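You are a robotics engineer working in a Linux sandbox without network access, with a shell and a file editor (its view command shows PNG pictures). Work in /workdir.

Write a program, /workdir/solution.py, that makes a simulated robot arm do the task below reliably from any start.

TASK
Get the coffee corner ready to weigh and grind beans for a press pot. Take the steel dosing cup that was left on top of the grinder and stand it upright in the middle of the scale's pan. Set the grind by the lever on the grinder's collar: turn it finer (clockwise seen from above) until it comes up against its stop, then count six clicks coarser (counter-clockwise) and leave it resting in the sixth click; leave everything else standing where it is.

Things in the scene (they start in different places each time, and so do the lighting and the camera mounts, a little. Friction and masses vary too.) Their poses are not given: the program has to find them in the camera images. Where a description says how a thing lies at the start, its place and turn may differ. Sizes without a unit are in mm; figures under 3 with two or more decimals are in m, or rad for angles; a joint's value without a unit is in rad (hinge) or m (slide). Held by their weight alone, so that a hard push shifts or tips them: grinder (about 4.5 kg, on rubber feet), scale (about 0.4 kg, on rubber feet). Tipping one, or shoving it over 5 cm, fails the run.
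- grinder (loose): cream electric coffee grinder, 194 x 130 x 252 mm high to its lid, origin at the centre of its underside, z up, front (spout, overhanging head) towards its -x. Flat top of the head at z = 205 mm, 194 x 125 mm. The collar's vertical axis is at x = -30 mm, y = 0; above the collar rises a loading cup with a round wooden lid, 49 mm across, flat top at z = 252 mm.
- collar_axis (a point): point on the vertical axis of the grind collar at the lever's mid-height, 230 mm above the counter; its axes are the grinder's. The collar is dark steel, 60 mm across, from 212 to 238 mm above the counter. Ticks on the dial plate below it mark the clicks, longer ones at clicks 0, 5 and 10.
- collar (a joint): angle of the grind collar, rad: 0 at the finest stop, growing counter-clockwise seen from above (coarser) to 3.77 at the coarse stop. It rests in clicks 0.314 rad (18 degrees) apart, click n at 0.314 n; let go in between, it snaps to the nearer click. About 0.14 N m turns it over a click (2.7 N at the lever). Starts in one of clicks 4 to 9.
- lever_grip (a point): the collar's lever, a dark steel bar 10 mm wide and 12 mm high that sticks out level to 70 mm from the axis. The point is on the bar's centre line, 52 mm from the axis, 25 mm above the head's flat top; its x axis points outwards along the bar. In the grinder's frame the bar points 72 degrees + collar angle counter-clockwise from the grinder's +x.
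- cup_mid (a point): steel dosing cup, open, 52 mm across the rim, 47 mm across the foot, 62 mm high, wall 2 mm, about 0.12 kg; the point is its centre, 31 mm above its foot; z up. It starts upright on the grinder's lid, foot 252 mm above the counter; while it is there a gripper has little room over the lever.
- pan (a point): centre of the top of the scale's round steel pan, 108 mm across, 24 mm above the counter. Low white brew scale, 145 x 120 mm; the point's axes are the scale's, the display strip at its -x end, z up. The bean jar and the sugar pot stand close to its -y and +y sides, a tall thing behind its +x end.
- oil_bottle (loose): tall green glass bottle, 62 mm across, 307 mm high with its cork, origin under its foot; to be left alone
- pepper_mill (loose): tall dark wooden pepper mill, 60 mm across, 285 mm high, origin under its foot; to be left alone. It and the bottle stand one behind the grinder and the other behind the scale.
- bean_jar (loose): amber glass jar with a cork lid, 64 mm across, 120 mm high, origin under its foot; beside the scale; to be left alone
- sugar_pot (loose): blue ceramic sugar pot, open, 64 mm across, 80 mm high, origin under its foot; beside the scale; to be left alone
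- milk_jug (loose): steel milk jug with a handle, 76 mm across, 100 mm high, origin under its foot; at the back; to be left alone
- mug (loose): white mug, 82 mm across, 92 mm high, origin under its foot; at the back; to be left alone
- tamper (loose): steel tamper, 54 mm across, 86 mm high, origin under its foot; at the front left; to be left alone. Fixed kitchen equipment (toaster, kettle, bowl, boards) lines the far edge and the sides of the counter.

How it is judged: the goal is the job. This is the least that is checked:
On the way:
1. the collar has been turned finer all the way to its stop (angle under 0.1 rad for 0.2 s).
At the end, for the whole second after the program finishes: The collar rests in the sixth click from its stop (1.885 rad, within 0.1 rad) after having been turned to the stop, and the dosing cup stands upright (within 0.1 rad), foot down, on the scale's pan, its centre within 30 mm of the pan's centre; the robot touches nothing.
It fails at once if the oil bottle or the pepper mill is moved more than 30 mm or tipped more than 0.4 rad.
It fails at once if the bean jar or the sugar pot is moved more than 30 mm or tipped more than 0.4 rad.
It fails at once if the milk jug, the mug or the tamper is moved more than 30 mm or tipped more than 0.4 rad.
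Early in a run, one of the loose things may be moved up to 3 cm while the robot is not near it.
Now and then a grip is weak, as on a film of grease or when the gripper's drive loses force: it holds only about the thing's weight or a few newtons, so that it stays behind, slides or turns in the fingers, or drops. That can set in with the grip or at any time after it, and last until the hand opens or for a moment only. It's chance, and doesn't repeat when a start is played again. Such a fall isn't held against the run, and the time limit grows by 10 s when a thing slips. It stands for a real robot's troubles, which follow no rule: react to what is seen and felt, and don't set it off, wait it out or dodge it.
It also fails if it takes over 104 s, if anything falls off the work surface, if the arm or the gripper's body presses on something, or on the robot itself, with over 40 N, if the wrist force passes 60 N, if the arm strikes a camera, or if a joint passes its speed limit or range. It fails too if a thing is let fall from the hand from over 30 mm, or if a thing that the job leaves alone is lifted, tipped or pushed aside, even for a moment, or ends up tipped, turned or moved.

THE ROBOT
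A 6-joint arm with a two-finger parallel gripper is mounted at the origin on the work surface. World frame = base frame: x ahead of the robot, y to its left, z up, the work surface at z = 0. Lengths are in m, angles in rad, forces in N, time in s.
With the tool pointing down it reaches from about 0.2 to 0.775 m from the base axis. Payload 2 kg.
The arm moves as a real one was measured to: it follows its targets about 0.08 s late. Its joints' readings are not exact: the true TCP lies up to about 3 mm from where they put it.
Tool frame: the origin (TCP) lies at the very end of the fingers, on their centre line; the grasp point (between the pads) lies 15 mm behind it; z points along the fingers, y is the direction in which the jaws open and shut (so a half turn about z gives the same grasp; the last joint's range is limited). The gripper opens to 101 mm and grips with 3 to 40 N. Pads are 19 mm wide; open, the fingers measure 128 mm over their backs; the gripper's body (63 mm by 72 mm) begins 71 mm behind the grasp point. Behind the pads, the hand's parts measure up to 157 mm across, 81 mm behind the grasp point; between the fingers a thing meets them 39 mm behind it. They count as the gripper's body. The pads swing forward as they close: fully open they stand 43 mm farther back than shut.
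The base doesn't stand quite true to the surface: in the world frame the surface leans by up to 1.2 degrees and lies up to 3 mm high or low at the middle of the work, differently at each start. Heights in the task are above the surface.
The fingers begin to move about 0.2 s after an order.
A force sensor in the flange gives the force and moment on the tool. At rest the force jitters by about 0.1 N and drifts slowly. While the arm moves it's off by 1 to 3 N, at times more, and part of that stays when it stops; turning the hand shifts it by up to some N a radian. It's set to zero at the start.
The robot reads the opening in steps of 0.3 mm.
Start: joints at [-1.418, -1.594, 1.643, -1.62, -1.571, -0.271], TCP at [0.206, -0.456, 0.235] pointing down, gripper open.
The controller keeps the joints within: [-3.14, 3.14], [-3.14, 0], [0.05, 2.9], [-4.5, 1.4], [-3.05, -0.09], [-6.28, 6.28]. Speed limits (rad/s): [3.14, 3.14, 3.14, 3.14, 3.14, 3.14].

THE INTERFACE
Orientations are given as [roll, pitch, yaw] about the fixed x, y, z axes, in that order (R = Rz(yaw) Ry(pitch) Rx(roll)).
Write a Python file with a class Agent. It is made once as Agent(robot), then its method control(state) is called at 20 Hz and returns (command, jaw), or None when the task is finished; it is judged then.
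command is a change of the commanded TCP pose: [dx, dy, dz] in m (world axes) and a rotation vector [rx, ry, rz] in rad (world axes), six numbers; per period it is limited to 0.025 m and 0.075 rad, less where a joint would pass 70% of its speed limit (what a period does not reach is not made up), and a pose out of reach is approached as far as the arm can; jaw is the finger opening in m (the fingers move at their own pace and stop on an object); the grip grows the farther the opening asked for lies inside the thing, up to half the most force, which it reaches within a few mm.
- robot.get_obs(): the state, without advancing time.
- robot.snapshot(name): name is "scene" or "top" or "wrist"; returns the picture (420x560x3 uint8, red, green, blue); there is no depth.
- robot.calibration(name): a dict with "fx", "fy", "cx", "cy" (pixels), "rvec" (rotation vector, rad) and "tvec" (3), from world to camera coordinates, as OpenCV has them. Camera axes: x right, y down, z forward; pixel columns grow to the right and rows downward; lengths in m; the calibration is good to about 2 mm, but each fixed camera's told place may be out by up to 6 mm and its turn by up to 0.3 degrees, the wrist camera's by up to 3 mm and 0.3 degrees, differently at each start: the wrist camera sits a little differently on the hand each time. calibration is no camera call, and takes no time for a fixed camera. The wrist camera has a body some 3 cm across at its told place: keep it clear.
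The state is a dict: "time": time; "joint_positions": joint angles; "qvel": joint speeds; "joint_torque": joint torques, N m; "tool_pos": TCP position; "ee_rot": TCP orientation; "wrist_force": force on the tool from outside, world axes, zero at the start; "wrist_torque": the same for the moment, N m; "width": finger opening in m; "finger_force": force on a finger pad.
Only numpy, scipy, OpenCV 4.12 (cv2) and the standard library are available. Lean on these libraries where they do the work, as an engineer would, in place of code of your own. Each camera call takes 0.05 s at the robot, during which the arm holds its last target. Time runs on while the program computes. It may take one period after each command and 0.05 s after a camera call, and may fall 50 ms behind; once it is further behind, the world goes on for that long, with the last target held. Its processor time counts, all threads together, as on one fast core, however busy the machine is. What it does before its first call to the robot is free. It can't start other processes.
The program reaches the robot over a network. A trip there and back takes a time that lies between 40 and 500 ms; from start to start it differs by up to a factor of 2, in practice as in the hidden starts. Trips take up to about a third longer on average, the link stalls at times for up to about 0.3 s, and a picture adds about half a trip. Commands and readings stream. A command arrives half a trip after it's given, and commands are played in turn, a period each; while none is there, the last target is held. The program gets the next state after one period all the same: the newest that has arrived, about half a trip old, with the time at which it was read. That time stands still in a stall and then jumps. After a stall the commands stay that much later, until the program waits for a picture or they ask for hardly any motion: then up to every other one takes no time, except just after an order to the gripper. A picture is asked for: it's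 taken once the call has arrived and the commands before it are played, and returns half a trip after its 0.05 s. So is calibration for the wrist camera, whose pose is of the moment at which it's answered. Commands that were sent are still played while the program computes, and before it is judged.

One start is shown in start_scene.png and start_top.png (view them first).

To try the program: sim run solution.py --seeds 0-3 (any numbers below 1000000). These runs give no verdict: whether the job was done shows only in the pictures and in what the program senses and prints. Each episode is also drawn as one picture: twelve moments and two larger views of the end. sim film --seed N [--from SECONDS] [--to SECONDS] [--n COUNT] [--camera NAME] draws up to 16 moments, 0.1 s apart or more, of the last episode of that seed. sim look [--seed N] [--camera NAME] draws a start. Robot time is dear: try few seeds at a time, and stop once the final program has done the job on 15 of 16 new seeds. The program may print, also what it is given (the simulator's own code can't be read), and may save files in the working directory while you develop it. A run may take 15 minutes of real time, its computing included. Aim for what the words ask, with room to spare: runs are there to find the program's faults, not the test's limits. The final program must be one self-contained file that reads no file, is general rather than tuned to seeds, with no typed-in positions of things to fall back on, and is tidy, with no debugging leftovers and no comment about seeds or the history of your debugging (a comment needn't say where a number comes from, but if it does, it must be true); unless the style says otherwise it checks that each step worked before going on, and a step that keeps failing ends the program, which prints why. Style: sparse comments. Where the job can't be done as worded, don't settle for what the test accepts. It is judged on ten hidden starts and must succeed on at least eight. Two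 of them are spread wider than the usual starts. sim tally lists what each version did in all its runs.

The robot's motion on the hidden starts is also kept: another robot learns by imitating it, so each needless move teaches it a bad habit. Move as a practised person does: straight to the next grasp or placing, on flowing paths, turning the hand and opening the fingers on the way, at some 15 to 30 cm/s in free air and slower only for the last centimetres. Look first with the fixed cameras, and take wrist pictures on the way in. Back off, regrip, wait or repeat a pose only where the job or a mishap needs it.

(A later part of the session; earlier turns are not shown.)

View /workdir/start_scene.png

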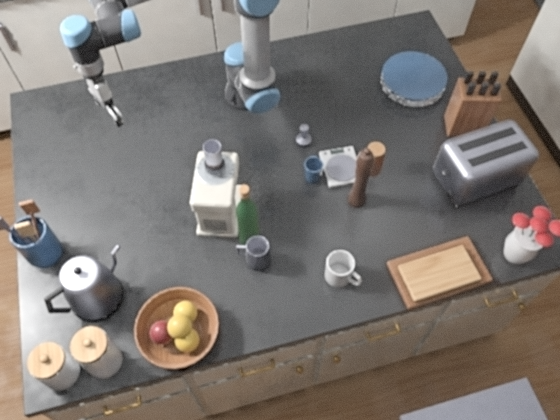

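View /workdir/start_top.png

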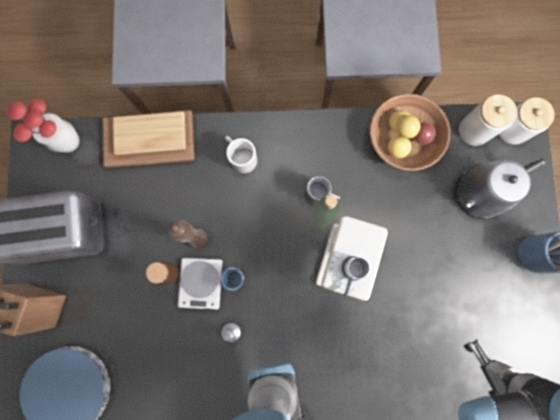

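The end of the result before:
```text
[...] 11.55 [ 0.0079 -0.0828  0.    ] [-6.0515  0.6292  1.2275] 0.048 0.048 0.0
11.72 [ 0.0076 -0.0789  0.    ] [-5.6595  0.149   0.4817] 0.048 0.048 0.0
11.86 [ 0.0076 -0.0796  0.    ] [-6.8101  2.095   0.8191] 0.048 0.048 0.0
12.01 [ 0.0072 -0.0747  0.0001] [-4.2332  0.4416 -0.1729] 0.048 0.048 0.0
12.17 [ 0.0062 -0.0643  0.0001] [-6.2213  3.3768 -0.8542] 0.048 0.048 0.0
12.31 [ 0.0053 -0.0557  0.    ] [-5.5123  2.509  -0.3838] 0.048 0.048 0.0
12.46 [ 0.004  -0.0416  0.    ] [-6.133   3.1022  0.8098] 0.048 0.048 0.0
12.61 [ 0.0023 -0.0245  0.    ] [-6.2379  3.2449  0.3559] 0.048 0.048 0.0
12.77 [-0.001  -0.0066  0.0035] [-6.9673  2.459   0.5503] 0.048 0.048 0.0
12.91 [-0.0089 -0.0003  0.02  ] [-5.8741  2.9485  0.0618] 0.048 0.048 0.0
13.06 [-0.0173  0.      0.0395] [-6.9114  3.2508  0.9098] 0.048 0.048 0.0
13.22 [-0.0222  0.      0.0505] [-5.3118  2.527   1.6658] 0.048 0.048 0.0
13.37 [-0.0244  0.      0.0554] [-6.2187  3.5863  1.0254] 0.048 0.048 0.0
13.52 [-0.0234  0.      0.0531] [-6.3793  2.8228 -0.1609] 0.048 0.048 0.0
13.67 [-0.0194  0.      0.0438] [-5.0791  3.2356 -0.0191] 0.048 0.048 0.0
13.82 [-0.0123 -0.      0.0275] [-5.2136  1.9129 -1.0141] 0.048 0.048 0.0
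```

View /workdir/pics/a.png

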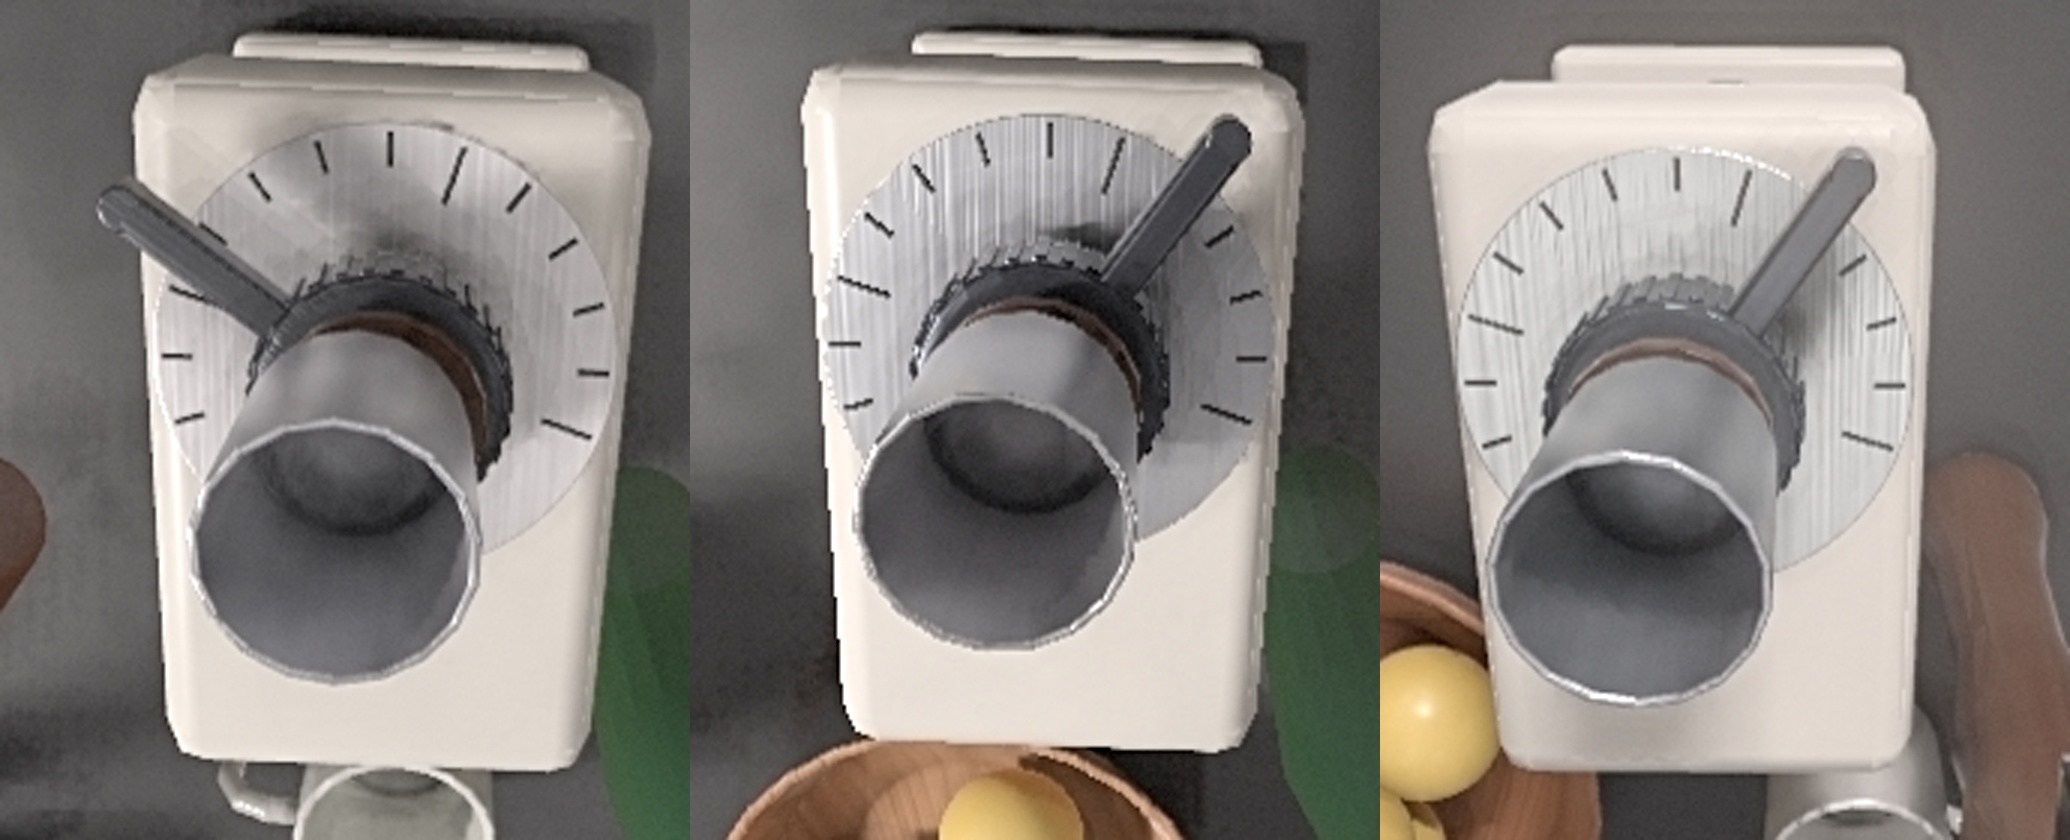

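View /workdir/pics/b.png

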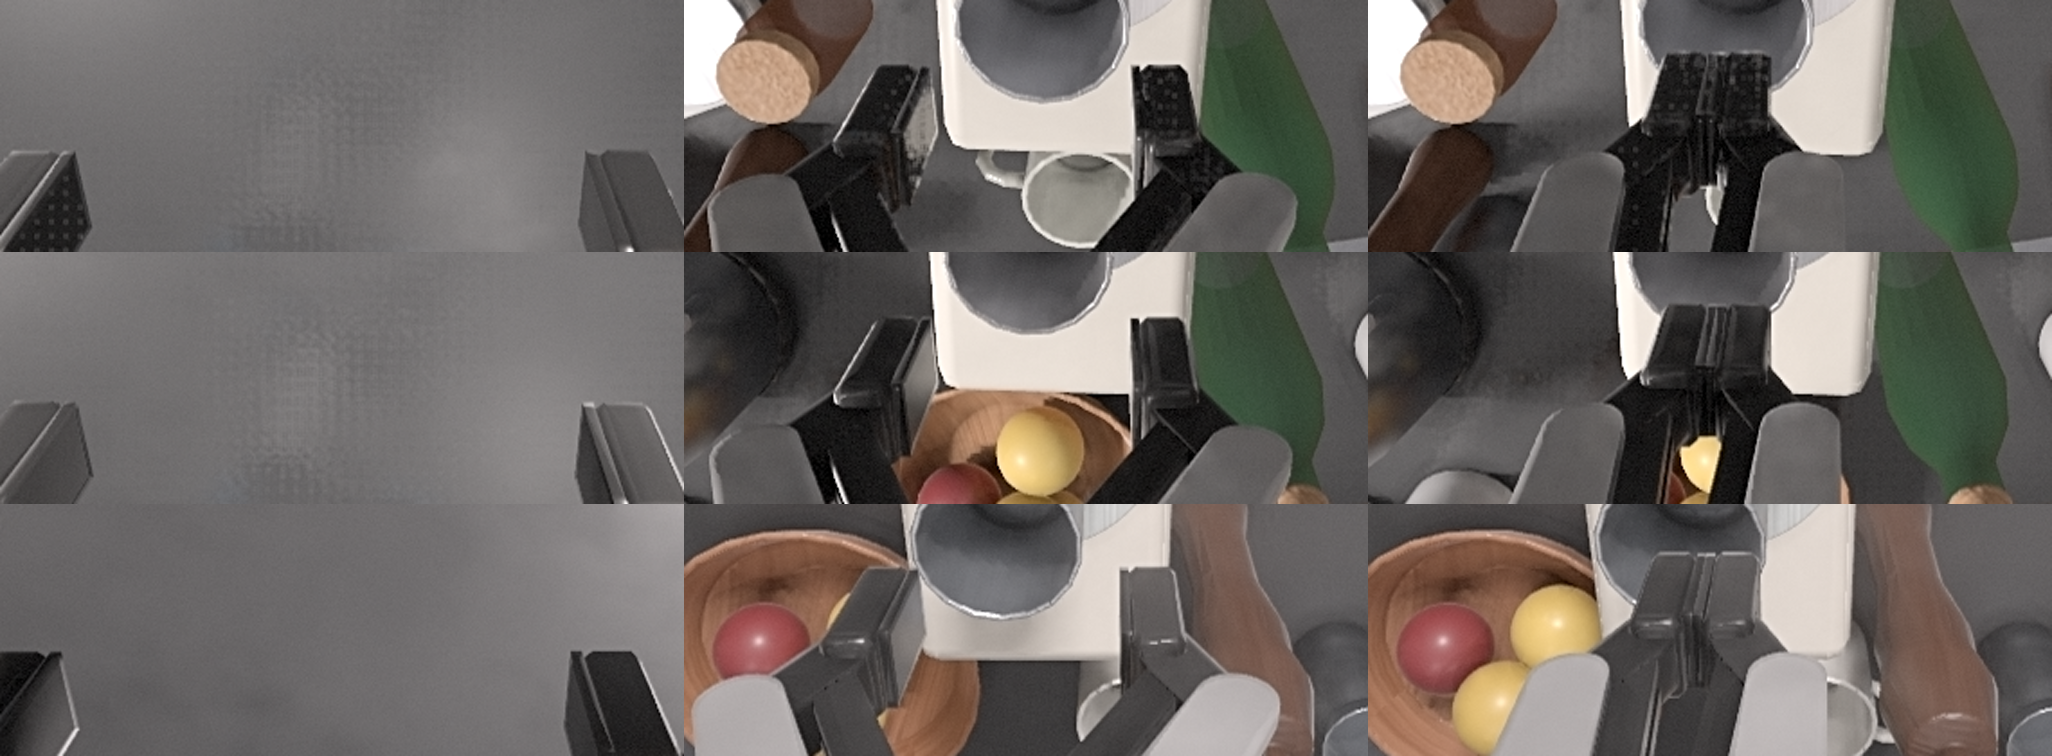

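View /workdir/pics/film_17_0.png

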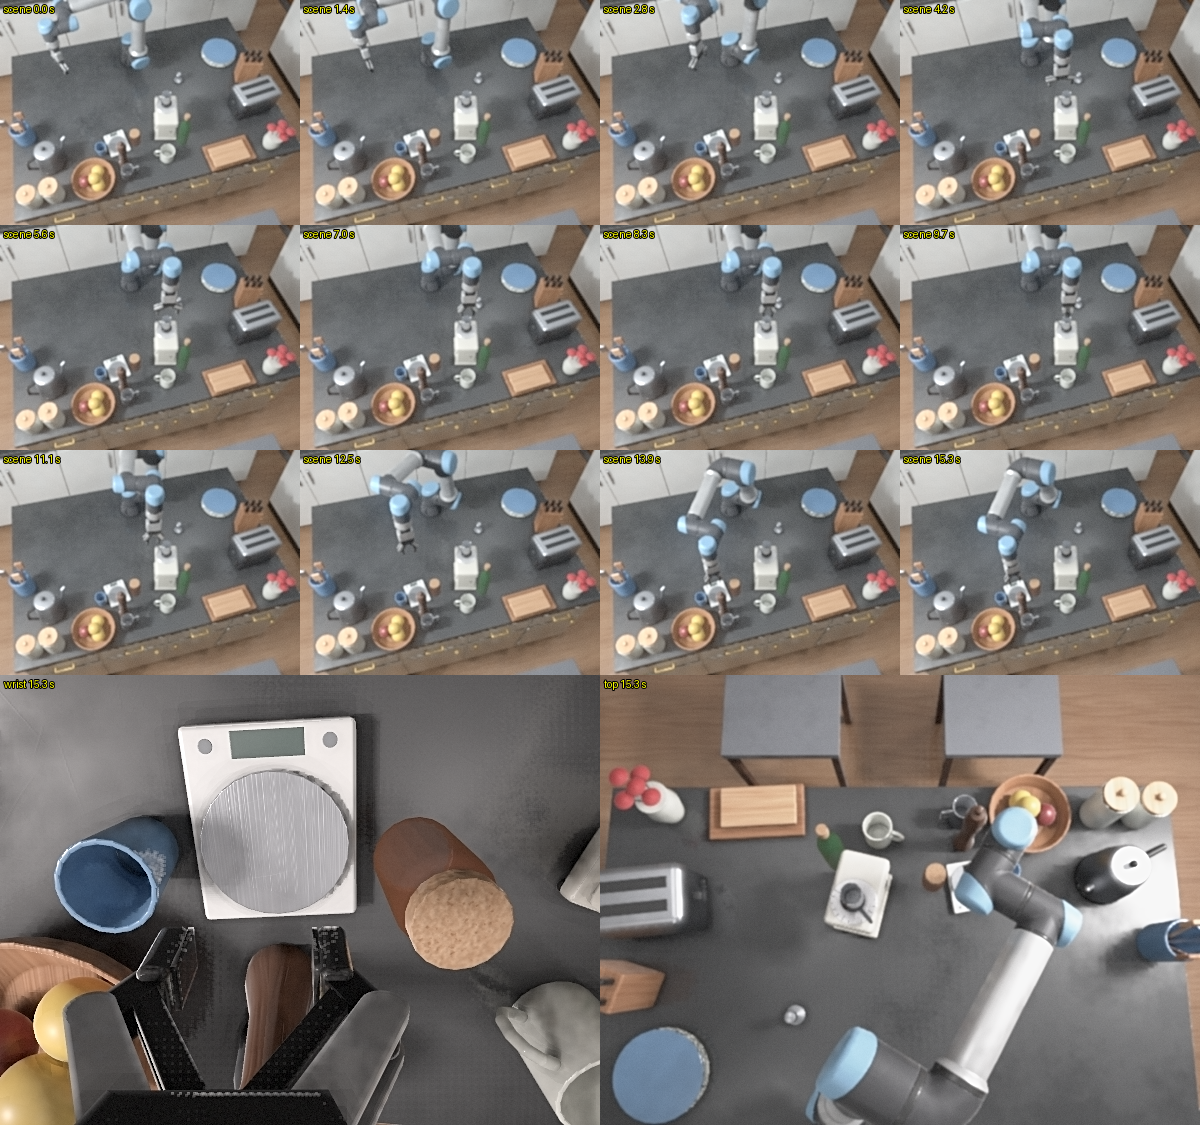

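```bash
cd /workdir; cat > m1.py <<'E'
from coarse import *
np.set_printoptions(precision=4,suppress=True,linewidth=150)
o=[];o2=[]
for f in sorted(glob.glob('d/e*.pkl')):
  L,P=pickle.load(open(f,'rb'))
  for i,z,oo in((3,.207,o),(11,.02,o2)):
    v=View(P[i][1],P[i][2]);ob=P[i][4];y=ob['ee_rot'][2]+np.pi
    # rotate world so hand frame aligned
    Rz=Rot.from_euler('z',y).as_matrix();p=ob['tool_pos']*[1,1,0]
    v.t=v.t+v.R@p;v.R=v.R@Rz
    im=v.plan(v.img,z,(-.1,-.08),.00025,(680 if i==11 else 680,640)).copy()
    for k in range(0,680,40): im[:6,k]=(255,0,0); im[min(k,639),:6]=(255,0,0)
    oo.append(im)
    if i==3:
      g=v.plan(v.img,z,(-.1,-.08),.00025,(680,640)).min(2)
      b=cv2.morphologyEx(g,cv2.MORPH_BLACKHAT,np.ones((15,15),np.uint8))
      n,lab,st,c=cv2.connectedComponentsWithStats((b>55).astype(np.uint8))
      T=[]
      for k in range(1,n):
        if 60<st[k,4]<450:
          pts=np.argwhere(lab==k)[:,::-1].astype(np.float32);(cx,cy),(a,bb),an=cv2.minAreaRect(pts)
          q=np.array([cx,cy])*.25-[100,80]
          if 42<np.hypot(*q)<64 and max(a,bb)>22 and min(a,bb)<9:T.append((*q,max(a,bb)*.25,min(a,bb)*.25))
      T=np.array(T);S=T[T[:,2]<10]
      from scipy.optimize import least_squares
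      r=least_squares(lambda p:np.hypot(*(S[:,:2]-p[:2]).T)-p[2],[0,0,53],loss='cauchy',f_scale=.3).x
      print(r);print(np.c_[np.hypot(*(T[:,:2]-r[:2]).T),np.degrees(np.arctan2(*(T[:,:2]-r[:2]).T[::-1]))%360,T[:,2:]])
save('a',grid(o+o2,3))
E
python3 m1.py
```

View /workdir/pics/a.png

```text
[ 0.4972  4.4315 52.983 ]
[[ 52.9792 267.5689   8.       1.5   ]
 [ 53.0421 285.6046   8.2033   1.9538]
 [ 52.6153 249.701    8.6291   1.7668]
 [ 53.0377 213.5927   7.8351   1.5948]
 [ 53.0329 195.6561   7.3468   1.3382]
 [ 53.0469 177.7299   8.013    1.3417]
 [ 49.8206 159.7617  14.1614   1.8308]
 [ 52.9856 141.6992   8.3554   1.6977]
 [ 49.8663  69.6031  13.9864   1.8727]
 [ 52.8213 123.684    7.7658   1.5948]
 [ 52.9312 105.6481   7.7181   1.6883]
 [ 53.1044  87.5757   8.0385   1.7718]]
[-3.0106 -2.3509 51.4136]
[[ 51.4376 267.7835   8.       1.5   ]
 [ 51.4372 286.0166   8.0689   2.1707]
 [ 48.3429 249.9585  13.8386   2.0444]
 [ 48.303  296.5768   7.6173   1.4743]
 [ 51.3586 231.8652   8.2321   2.146 ]
 [ 51.4192 214.028    7.8351   2.0108]
 [ 51.3856 196.0008   7.8018   1.6326]
 [ 51.5182 178.0108   8.0217   1.3741]
 [ 48.547  159.9887  13.8391   1.6743]
 [ 48.54    69.8885  13.6646   1.6386]
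 [ 51.3877 123.9748   7.473    1.378 ]
 [ 51.2953 105.8263   7.4175   1.4423]
 [ 51.5151  87.7632   7.25     1.    ]]
[  5.7476 -16.4851  52.2555]
[[ 49.1868 251.5271  13.914    1.8183]
 [ 52.2598 233.5171   8.1035   1.9385]
 [ 52.243  215.3603   7.7634   1.6602]
 [ 52.2682 197.3679   7.5895   1.6602]
 [ 52.2512 179.331    7.5      1.25  ]]
```

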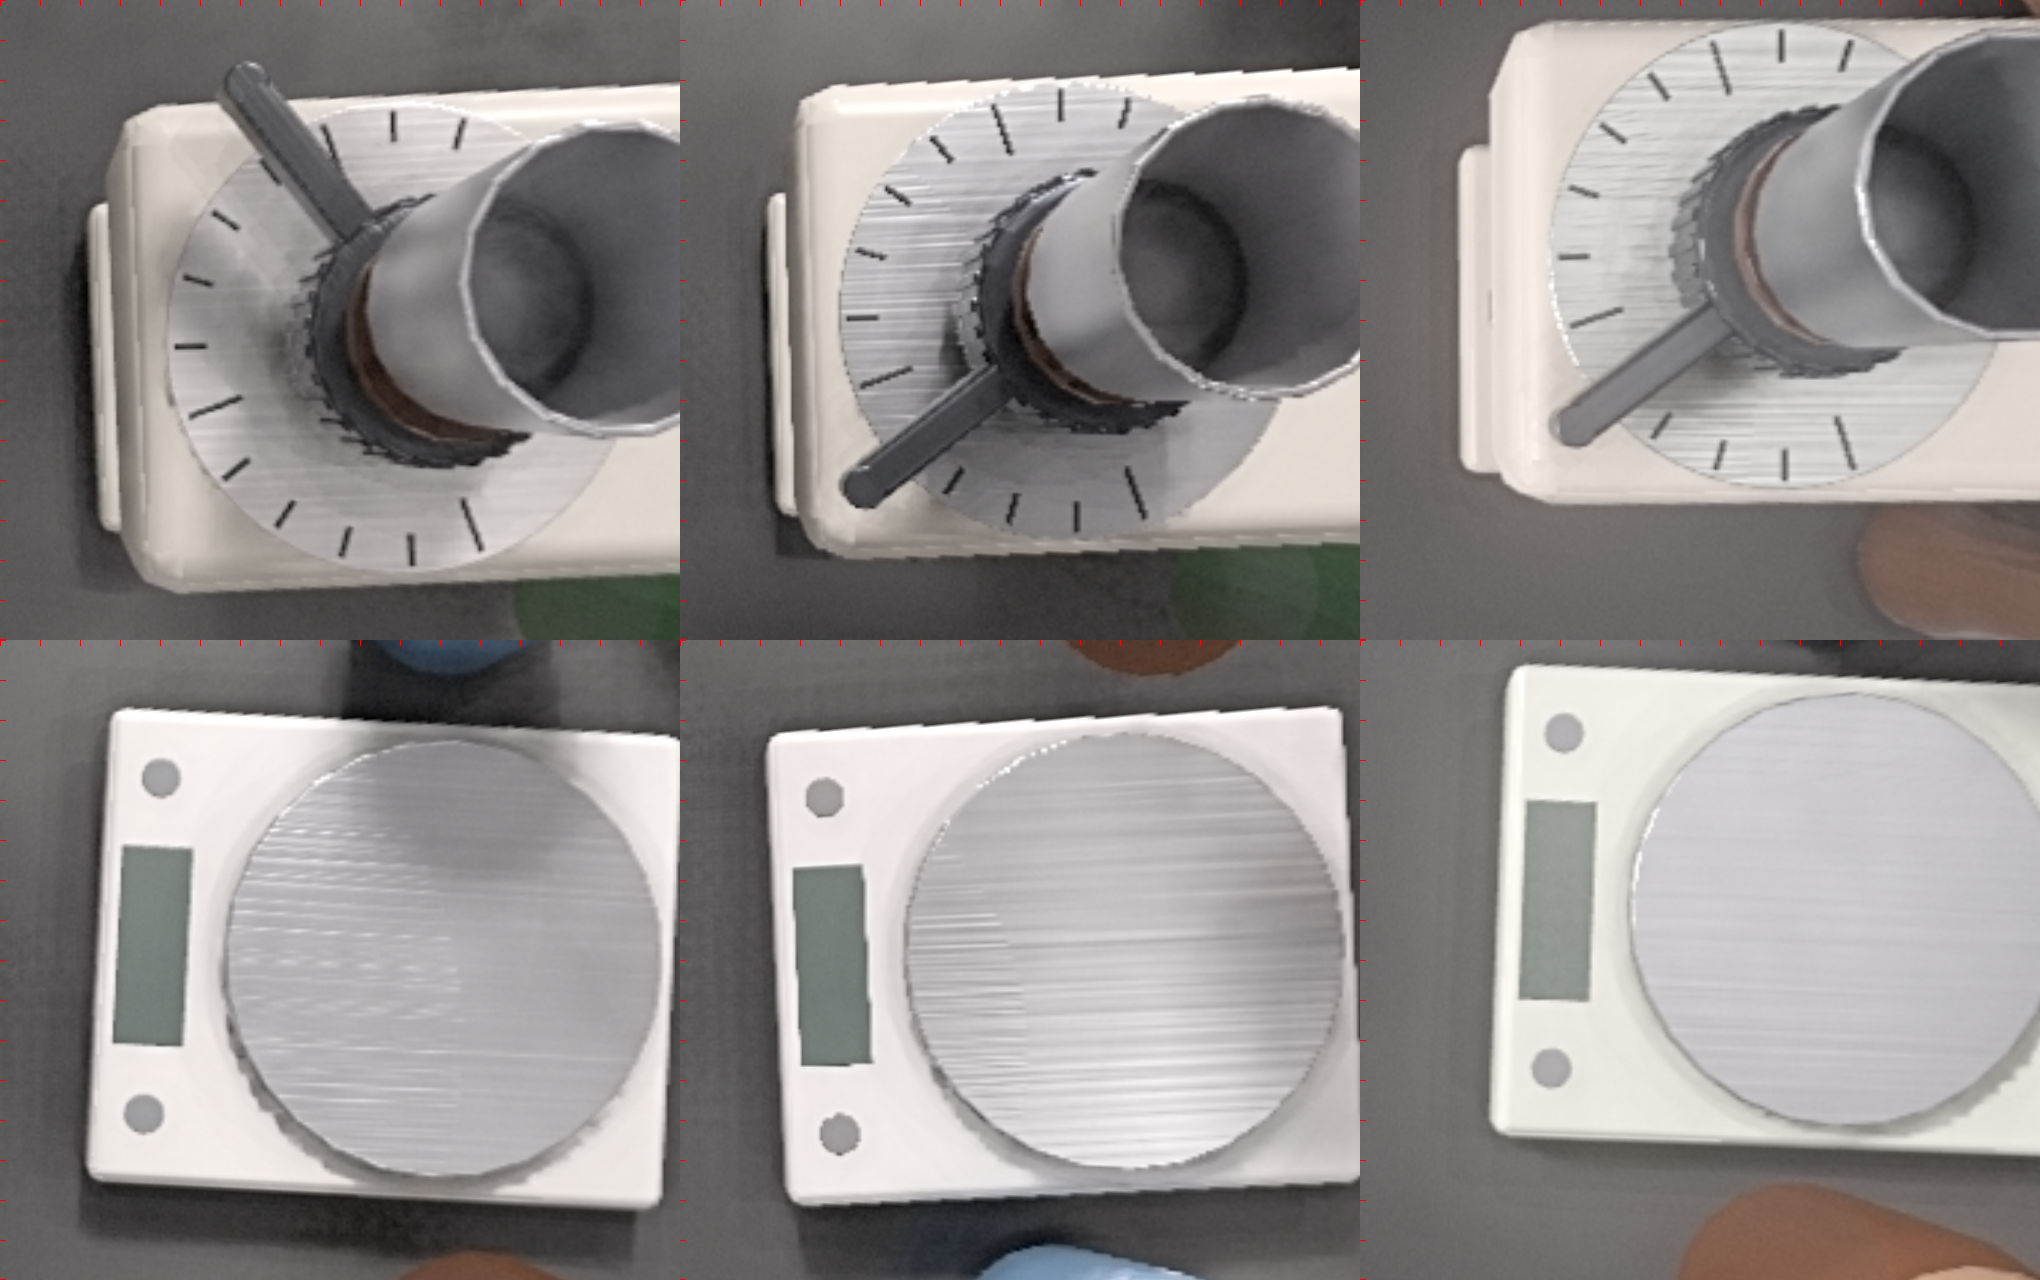

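```bash
cd /workdir; cat > part_vision.py <<'E'
"""Stand the dosing cup on the scale, then set the grinder six clicks from its stop."""
from collections import deque

import cv2
import numpy as np
from scipy.interpolate import BSpline
from scipy.ndimage import gaussian_filter1d
from scipy.spatial.transform import Rotation

cv2.setNumThreads(1)

DT = 0.05
CLICK = np.pi / 10
STOP_BEARING = np.radians(72)
WANTED_CLICK = 6

HEAD_Z, DIAL_Z, LEVER_Z, LID_Z = 0.205, 0.207, 0.230, 0.252
AXIS_X = -0.030
GRIP_RADIUS = 0.052
CUP_HEIGHT, CUP_RADIUS, FOOT_RADIUS = 0.062, 0.026, 0.0235
SCALE_Z, PAN_Z = 0.020, 0.024
PAN_X, BUTTONS_X, BUTTONS_APART = 0.012, -0.060, 0.084

# Counter area that the fixed cameras search: corner (x, y) and size.
AREA = (0.15, -0.60), (0.75, 1.20)


class Failure(Exception):
    pass


def unit(angle):
    return np.array([np.cos(angle), np.sin(angle), 0.0])


def up(height):
    return np.array([0.0, 0.0, height])


def wrap(angle, period=2 * np.pi):
    return (angle + period / 2) % period - period / 2


class View:
    """A picture with its camera; rot and pos take camera coordinates to the world."""

    def __init__(self, image, calibration, rot=None, pos=None):
        c = calibration
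        self.image = image
        self.matrix = np.array([[c["fx"], 0, c["cx"]], [0, c["fy"], c["cy"]], [0, 0, 1]])
        self.rot = Rotation.from_rotvec(c["rvec"]).as_matrix().T if rot is None else rot
        self.pos = -self.rot @ c["tvec"] if pos is None else pos
        self.grey = image.min(axis=2).astype(np.float32)

    def project(self, points):
        q = (points - self.pos) @ (self.rot @ self.matrix.T)
        return q[..., :2] / q[..., 2:]

    def sample(self, image, points):
        uv = self.project(points).astype(np.float32)
        flat = uv.reshape(-1, uv.shape[-2], 2)
        values = cv2.remap(image, flat, None, cv2.INTER_LINEAR, borderMode=cv2.BORDER_REPLICATE)
        return values.reshape(uv.shape[:-1] + image.shape[2:])

    def plan(self, image, z, corner, size, step):
        """The picture redrawn on the level plane z: columns run along x, rows along y."""
        plane = np.c_[[step, 0, 0], [0, step, 0], np.r_[corner, z] - self.pos]
        shape = tuple(int(round(s / step)) for s in size)
        return cv2.warpPerspective(image, self.matrix @ self.rot.T @ plane, shape,
                                   flags=cv2.INTER_LINEAR | cv2.WARP_INVERSE_MAP)

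    def true_place(self, xy, z, magnification):
        """Where a thing is that looks so much too large at xy in the plan of height z."""
        return self.pos + (np.r_[xy, z] - self.pos) / magnification


def grinder_pattern(x, y):
    outside = np.maximum(abs(x) - 0.097, abs(y) - 0.0625)
    r = np.hypot(x - AXIS_X, y)
    return np.select([r < 0.03, r < 0.06, outside < 0, outside < 0.02], [-1, 0, 1, -1], 0)


def scale_pattern(x, y):
    outside = np.maximum(abs(x) - 0.0725, abs(y) - 0.06)
    return np.select([outside < 0, outside < 0.015], [1, -1], 0)


def find_box(view, pattern, z, area=AREA):
    """Centre, heading and contrast of a pale box whose front faces the robot's side."""
    step = 0.004
    plan = view.plan(view.grey, z, *area, step)
    x, y = np.meshgrid(*[np.arange(-33, 34) * step] * 2)
    found = []
    for heading in np.radians(np.arange(-56, 57, 7)):
        c, s = np.cos(heading), np.sin(heading)
        signs = pattern(c * x + s * y, c * y - s * x)
        kernel = (signs > 0) / np.sum(signs > 0) - (signs < 0) / np.sum(signs < 0)
        _, contrast, _, cell = cv2.minMaxLoc(cv2.filter2D(plan, -1, kernel.astype(np.float32)))
        found.append((np.r_[area[0] + np.array(cell) * step, z], heading, contrast))
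    return max(found, key=lambda f: f[2])


def colour_masks(view):
    hue, sat, val = cv2.split(cv2.cvtColor(cv2.blur(view.image, (2, 2)), cv2.COLOR_RGB2HSV))
    warm = (hue < 20) | (hue > 172)
    masks = {"green": (hue > 40) & (hue < 85) & (sat > 60),
             "blue": (hue > 95) & (hue < 118) & (sat > 80),
             "brown": warm & (sat > 45) & (val < 175),
             "cork": warm & (sat > 55) & (val >= 160)}
    return {name: mask.astype(np.float32) for name, mask in masks.items()}


# Radius, height and coloured slices (colour, height, radius) of the things near the work.
BYSTANDERS = {
    "oil bottle": (0.031, 0.307, [("green", 0.08, 0.028), ("green", 0.14, 0.028),
                                  ("green", 0.19, 0.025), ("cork", 0.298, 0.012)]),
    "pepper mill": (0.030, 0.285, [("brown", 0.08, 0.022), ("brown", 0.15, 0.02),
                                   ("brown", 0.21, 0.022), ("brown", 0.26, 0.02)]),
    "bean jar": (0.032, 0.120, [("cork", 0.118, 0.03)]),
    "sugar pot": (0.032, 0.080, [("blue", 0.075, 0.032)]),
}


def find_bystanders(views, areas):
    """The best place in its area for each thing, and how well its colours fit there (0 to 1)."""
    step = 0.004
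    masks = [colour_masks(view) for view in views]
    found = {}
    for name, (corner, size) in areas.items():
        fits = []
        for colour, z, radius in BYSTANDERS[name][2]:
            disc = cv2.getStructuringElement(cv2.MORPH_ELLIPSE, (2 * round(radius / step) + 1,) * 2)
            for view, mask in zip(views, masks):
                plan = view.plan(mask[colour], z, corner, size, step)
                fits.append(cv2.filter2D(plan, -1, disc / disc.sum(), borderType=cv2.BORDER_CONSTANT))
        _, fit, _, cell = cv2.minMaxLoc(cv2.GaussianBlur(np.mean(fits, axis=0), (0, 0), 1))
        found[name] = corner + np.array(cell) * step, fit
    return found


def around(centre, half):
    return centre[:2] - half, (2 * half, 2 * half)


def dark_marks(view, centre, half, kernel, darkness):
    """Centres (as complex x + iy), lengths and widths of small dark marks on a level plane."""
    step = 0.0005
    corner, size = around(centre, half)
    plan = view.plan(view.grey, centre[2], corner, size, step)
    ground = cv2.morphologyEx(plan, cv2.MORPH_CLOSE, np.ones((round(kernel / step) | 1,) * 2))
    depth = (ground - plan) / (ground + 1)
    mask = ((depth > darkness) & (ground > 70)).astype(np.uint8)
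    count, labels, stats, _ = cv2.connectedComponentsWithStats(mask)
    marks = []
    for k in 1 + np.flatnonzero((stats[1:, 4] > 12) & (stats[1:, 4] < 600)):
        x, y, w, h, _ = stats[k]
        patch = np.s_[y:y + h, x:x + w]
        m = cv2.moments(np.where(labels[patch] == k, depth[patch], 0))
        spread = np.linalg.eigvalsh([[m["mu20"], m["mu11"]], [m["mu11"], m["mu02"]]]) / m["m00"]
        width, length = np.sqrt(12 * np.maximum(spread, 0)) * step
        place = corner + (np.array([m["m10"], m["m01"]]) / m["m00"] + (x, y)) * step
        marks.append((complex(*place), length, width))
    marks = np.array(marks, complex).reshape(-1, 3)
    return marks[:, 0], marks[:, 1].real, marks[:, 2].real


def find_dial(view, centre, heading):
    """Centre of the dial plate and heading of the grinder from the ticks, or None."""
    marks, length, width = dark_marks(view, centre, 0.12, 0.004, 0.27)
    keep = (length > 0.0055) & (length < 0.016) & (width < 0.0025)
    marks, is_long = marks[keep], length[keep] > 0.0105
    if len(marks) < 5:
        return None
    clicks = np.arange(13)
    long_tick = clicks % 5 == 0
    ticks = np.where(long_tick, 0.049, 0.052) * np.exp(1j * (STOP_BEARING + CLICK * clicks))

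    # Each pairing of two marks with two ticks, the first a long one, proposes a similarity.
    a, b, i, j = (g.ravel() for g in np.meshgrid(np.flatnonzero(is_long), np.arange(len(marks)),
                                                 clicks[long_tick], clicks))
    gain = (marks[b] - marks[a]) / np.where(i == j, 1, ticks[j] - ticks[i])
    likely = (abs(abs(gain) - 1) < 0.08) & (abs(wrap(np.angle(gain) - heading)) < 0.6)
    if not likely.any():
        return None
    gain, shift = gain[likely], (marks[a] - gain * ticks[i])[likely]
    misses = abs((shift[:, None] + gain[:, None] * ticks)[:, :, None] - marks)
    hits = (misses < 0.0012) & (long_tick[:, None] == is_long)
    tick_ids, mark_ids = np.nonzero(hits[np.argmax(hits.sum(axis=(1, 2)))])
    if len(tick_ids) < 5:
        return None
    basis = np.c_[ticks[tick_ids], np.ones(len(tick_ids))]
    gain, shift = np.linalg.lstsq(basis, marks[mark_ids], rcond=None)[0]
    return view.true_place([shift.real, shift.imag], centre[2], abs(gain)), np.angle(gain)


def find_collar_angle(view, dial, heading):
    """The collar's angle from its stop, read from the dark bar above the dial."""
    angles = np.radians(np.arange(-10, 226, 0.5))
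    bearing = (heading + STOP_BEARING + angles)[:, None, None]
    along = np.linspace(0.040, 0.064, 13)
    across = np.array([-0.003, 0, 0.003, -0.0095, -0.008, 0.008, 0.0095])[:, None]
    flat = complex(*dial[:2]) + (along + 1j * across) * np.exp(1j * bearing)
    points = np.stack([flat.real, flat.imag, np.full(flat.shape, dial[2] + LEVER_Z - DIAL_Z)], -1)
    grey = np.log(view.sample(view.grey, points) + 10)
    bar = grey[:, :3].mean(axis=1)
    flanks = np.stack([grey[:, 3:5].mean(axis=1), grey[:, 5:].mean(axis=1)])
    contrast = np.clip(flanks - bar, -0.3, 0.5).mean(axis=2)
    score = gaussian_filter1d(contrast.min(axis=0) + contrast.mean(axis=0), 3)
    return angles[np.argmax(score)] if score.max() > 0.2 else None


def find_pan(view, centre, heading):
    """Centre of the pan's top and heading of the scale from its two buttons, or None."""
    guess = centre + (BUTTONS_X - PAN_X) * unit(heading) + up(SCALE_Z - PAN_Z)
    marks, length, width = dark_marks(view, guess, 0.10, 0.013, 0.12)
    marks = marks[(width > 0.0065) & (length < 0.0105) & (length < 1.25 * width)]
    pairs = []
    for right in marks:
        for left in marks:
            gain = (left - right) / (1j * BUTTONS_APART)
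            if abs(abs(gain) - 1) < 0.07 and abs(wrap(np.angle(gain) - heading)) < 0.45:
                pairs.append((gain, (left + right) / 2))
    if not pairs:
        return None
    gain, middle = min(pairs, key=lambda p: abs(p[1] - complex(*guess[:2])))
    buttons = view.true_place([middle.real, middle.imag], guess[2], abs(gain))
    heading = np.angle(gain)
    return buttons + (PAN_X - BUTTONS_X) * unit(heading) + up(PAN_Z - SCALE_Z), heading


def find_rim(view, centre, reach):
    """Centre and clearness (0 to 1) of a level cup rim within reach of centre."""
    step, radius = 0.0005, CUP_RADIUS - 0.001
    corner, size = around(centre, reach + radius + 0.003)
    plan = cv2.GaussianBlur(view.plan(view.grey, centre[2], corner, size, step), (0, 0), 1)
    slope = cv2.Sobel(plan, -1, 1, 0) + 1j * cv2.Sobel(plan, -1, 0, 1)
    edges = slope ** 2 / (abs(slope) ** 2 + 30 ** 2)
    span = np.arange(-56, 57) * step
    offsets = span + 1j * span[:, None]
    ring = (abs(abs(offsets) - radius) < 0.0015) * np.exp(2j * np.angle(offsets))
    score = sum(cv2.filter2D(part(edges).astype(np.float32), -1, part(ring) / abs(ring).sum())
                for part in (np.real, np.imag))[56:-56, 56:-56]
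    _, clearness, _, cell = cv2.minMaxLoc(score)
    return np.r_[corner + (np.array(cell) + 56) * step, centre[2]], clearness
E
cat > t1.py <<'E'
from lib import *
from part_vision import *
import time
np.set_printoptions(precision=4,suppress=True,linewidth=170)
o=[]
for d in load():
    top,sc=View(d['top'],d['top_cal']),View(d['scene'],d['scene_cal'])
    t=time.time();g=find_box(top,grinder_pattern,HEAD_Z);s=find_box(top,scale_pattern,SCALE_Z);t1=time.time()
    B=find_bystanders([top,sc],{'oil bottle':AREA,'pepper mill':AREA,'bean jar':around(s[0],.18),'sugar pot':around(s[0],.18)});t2=time.time()
    im=top.image.copy();out=[]
    for n,(p,f) in B.items():
        a,b=top.project(np.array([[*p,0],[*p,BYSTANDERS[n][1]]])).round().astype(int);cv2.line(im,tuple(a),tuple(b),(255,0,0),1)
        ref=g if np.linalg.norm(p-g[0][:2])<np.linalg.norm(p-s[0][:2]) else s
        q=complex(*(p-ref[0][:2]))*np.exp(-1j*ref[1]);out.append('%s %s %4.0f %4.0f %.2f'%(n[:3],'G' if ref is g else 'S',q.real*1e3,q.imag*1e3,f))
    print(' | '.join(out),round(t1-t,2),round(t2-t1,2))
    o.append(cv2.resize(im[100:360,80:460],None,fx=1.3,fy=1.3))
save('a',grid(o,4))
for f in sorted(glob.glob('d/e*.pkl')):
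  L,P=pickle.load(open(f,'rb'));V=[View(p[1],p[2]) for p in P]
  g=find_box(V[0],grinder_pattern,HEAD_Z);s=find_box(V[0],scale_pattern,SCALE_Z)
  c=g[0]+AXIS_X*unit(g[1])+up(.002);print('coarse',c,g[1],s)
  for i in (3,6,8):
    t=time.time();d,h=find_dial(V[i],c,g[1]);t1=time.time();a=find_collar_angle(V[i],d,h);r=find_rim(V[i],d+up(.107),.015)
    print(d,h,a/CLICK,r[0]-d,r[1],t1-t,time.time()-t1)
  print(find_pan(V[11],s[0]+PAN_X*unit(s[1])+up(.004),s[1]))
E
python3 t1.py
```

View /workdir/pics/a.png

```text
oil S  141   -3 0.67 | pep G  258 -120 0.94 | bea S    8  102 0.67 | sug S   33 -101 0.53 0.19 0.06
oil G  101  108 0.56 | pep S  133   -0 0.74 | bea S   93 -165 0.75 | sug S   12 -102 0.56 0.14 0.07
oil G   97  107 0.46 | pep S  147  -14 0.85 | bea S   36 -101 0.73 | sug S  -11  106 0.57 0.14 0.07
oil G   96  104 0.58 | pep S  141   -1 0.85 | bea S  -17 -107 0.74 | sug S   21  102 0.55 0.16 0.07
oil S  139   27 0.37 | pep G  116  101 0.84 | bea S    8 -101 0.70 | sug S   14  104 0.40 0.15 0.07
oil S  141  -14 0.77 | pep G  112  100 0.75 | bea S    4 -100 0.74 | sug S   27  109 0.42 0.15 0.05
oil G  105  112 0.52 | pep S  151   28 0.67 | bea S   29  -98 0.71 | sug S    3  111 0.22 0.13 0.06
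oil G   92  104 0.48 | pep S  141   14 0.89 | bea S  -21  102 0.75 | sug S  -13  -98 0.57 0.13 0.05
oil G   98  113 0.54 | pep S  144    4 0.80 | bea S   20  100 0.69 | sug S   12 -108 0.54 0.12 0.06
oil G   87  111 0.58 | pep S  145   -2 0.91 | bea S   -8  102 0.82 | sug S   25  -96 0.57 0.14 0.07
oil S  326 -197 0.25 | pep G  115  119 0.82 | bea S    4 -100 0.68 | sug S    2  107 0.21 0.15 0.07
oil S  136    8 0.77 | pep G  109  103 0.79 | bea S   28   96 0.74 | sug S   -8 -104 0.56 0.15 0.08
oil S  140   -6 0.36 | pep G  359 -181 0.69 | bea S   35 -102 0.72 | sug S   31  110 0.55 0.15 0.07
oil G   94  105 0.56 | pep S  440 -337 0.86 | bea S    3  105 0.76 | sug S  -12 -102 0.53 0.15 0.08
coarse [0.5649 0.0833 0.207 ] -0.24434609527920614 (array([ 0.642, -0.232,  0.02 ]), np.float64(0.12217304763960307), 111.33682250976562)
[0.5663 0.0851 0.2129] -0.2509602111802327 9.0 [ 0.002 -0.005  0.107] 0.7812392711639404 0.01398611068725586 0.014342069625854492
[0.5655 0.0838 0.2128] -0.24536294155728827 9.0 [ 0.002 -0.005  0.107] 0.7687758803367615 0.009486198425292969 0.01484823226928711
[0.5655 0.0838 0.2127] -0.24522059638999527 9.0 [ 0.002 -0.005  0.107] 0.6511632800102234 0.010834932327270508 0.011894464492797852
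(array([ 0.6538, -0.2328,  0.0242]), np.float64(0.1547309831570244))
coarse [ 0.5409 -0.2807  0.207 ] -0.24434609527920614 (array([0.554, 0.26 , 0.02 ]), np.float64(0.12217304763960307), 108.75042724609375)
[ 0.5402 -0.2858  0.2034] -0.24567252940781756 3.9722222222222223 [ 0.0015 -0.004   0.107 ] 0.7324140071868896 0.012582778930664062 0.013701200485229492
[ 0.5394 -0.2859  0.2036] -0.2397468823261863 3.9722222222222223 [ 0.0015 -0.004   0.107 ] 0.7614610195159912 0.010419845581054688 0.012250185012817383
[ 0.5394 -0.2859  0.2035] -0.23970663243159954 3.9722222222222223 [ 0.0015 -0.004   0.107 ] 0.7236936092376709 0.011340856552124023 0.012951135635375977
(array([0.5659, 0.2624, 0.0247]), np.float64(0.16385528696448068))
coarse [ 0.558  -0.2948  0.207 ] 0.3665191429188092 (array([0.594, 0.168, 0.02 ]), np.float64(-0.12217304763960307), 99.38158416748047)
[ 0.5692 -0.3089  0.2091] 0.30767869580091634 3.944444444444444 [0.0035 0.0015 0.107 ] 0.7235174179077148 0.009963274002075195 0.011798381805419922
[ 0.5685 -0.3089  0.2086] 0.31090227310558516 3.944444444444444 [0.0035 0.0015 0.107 ] 0.7320109605789185 0.010054588317871094 0.012772321701049805
[ 0.5685 -0.3089  0.2085] 0.3106048763697693 3.944444444444444 [0.004 0.001 0.107] 0.5771352648735046 0.009292840957641602 0.013832807540893555
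(array([0.616 , 0.1556, 0.0235]), np.float64(-0.06742704885976489))
```

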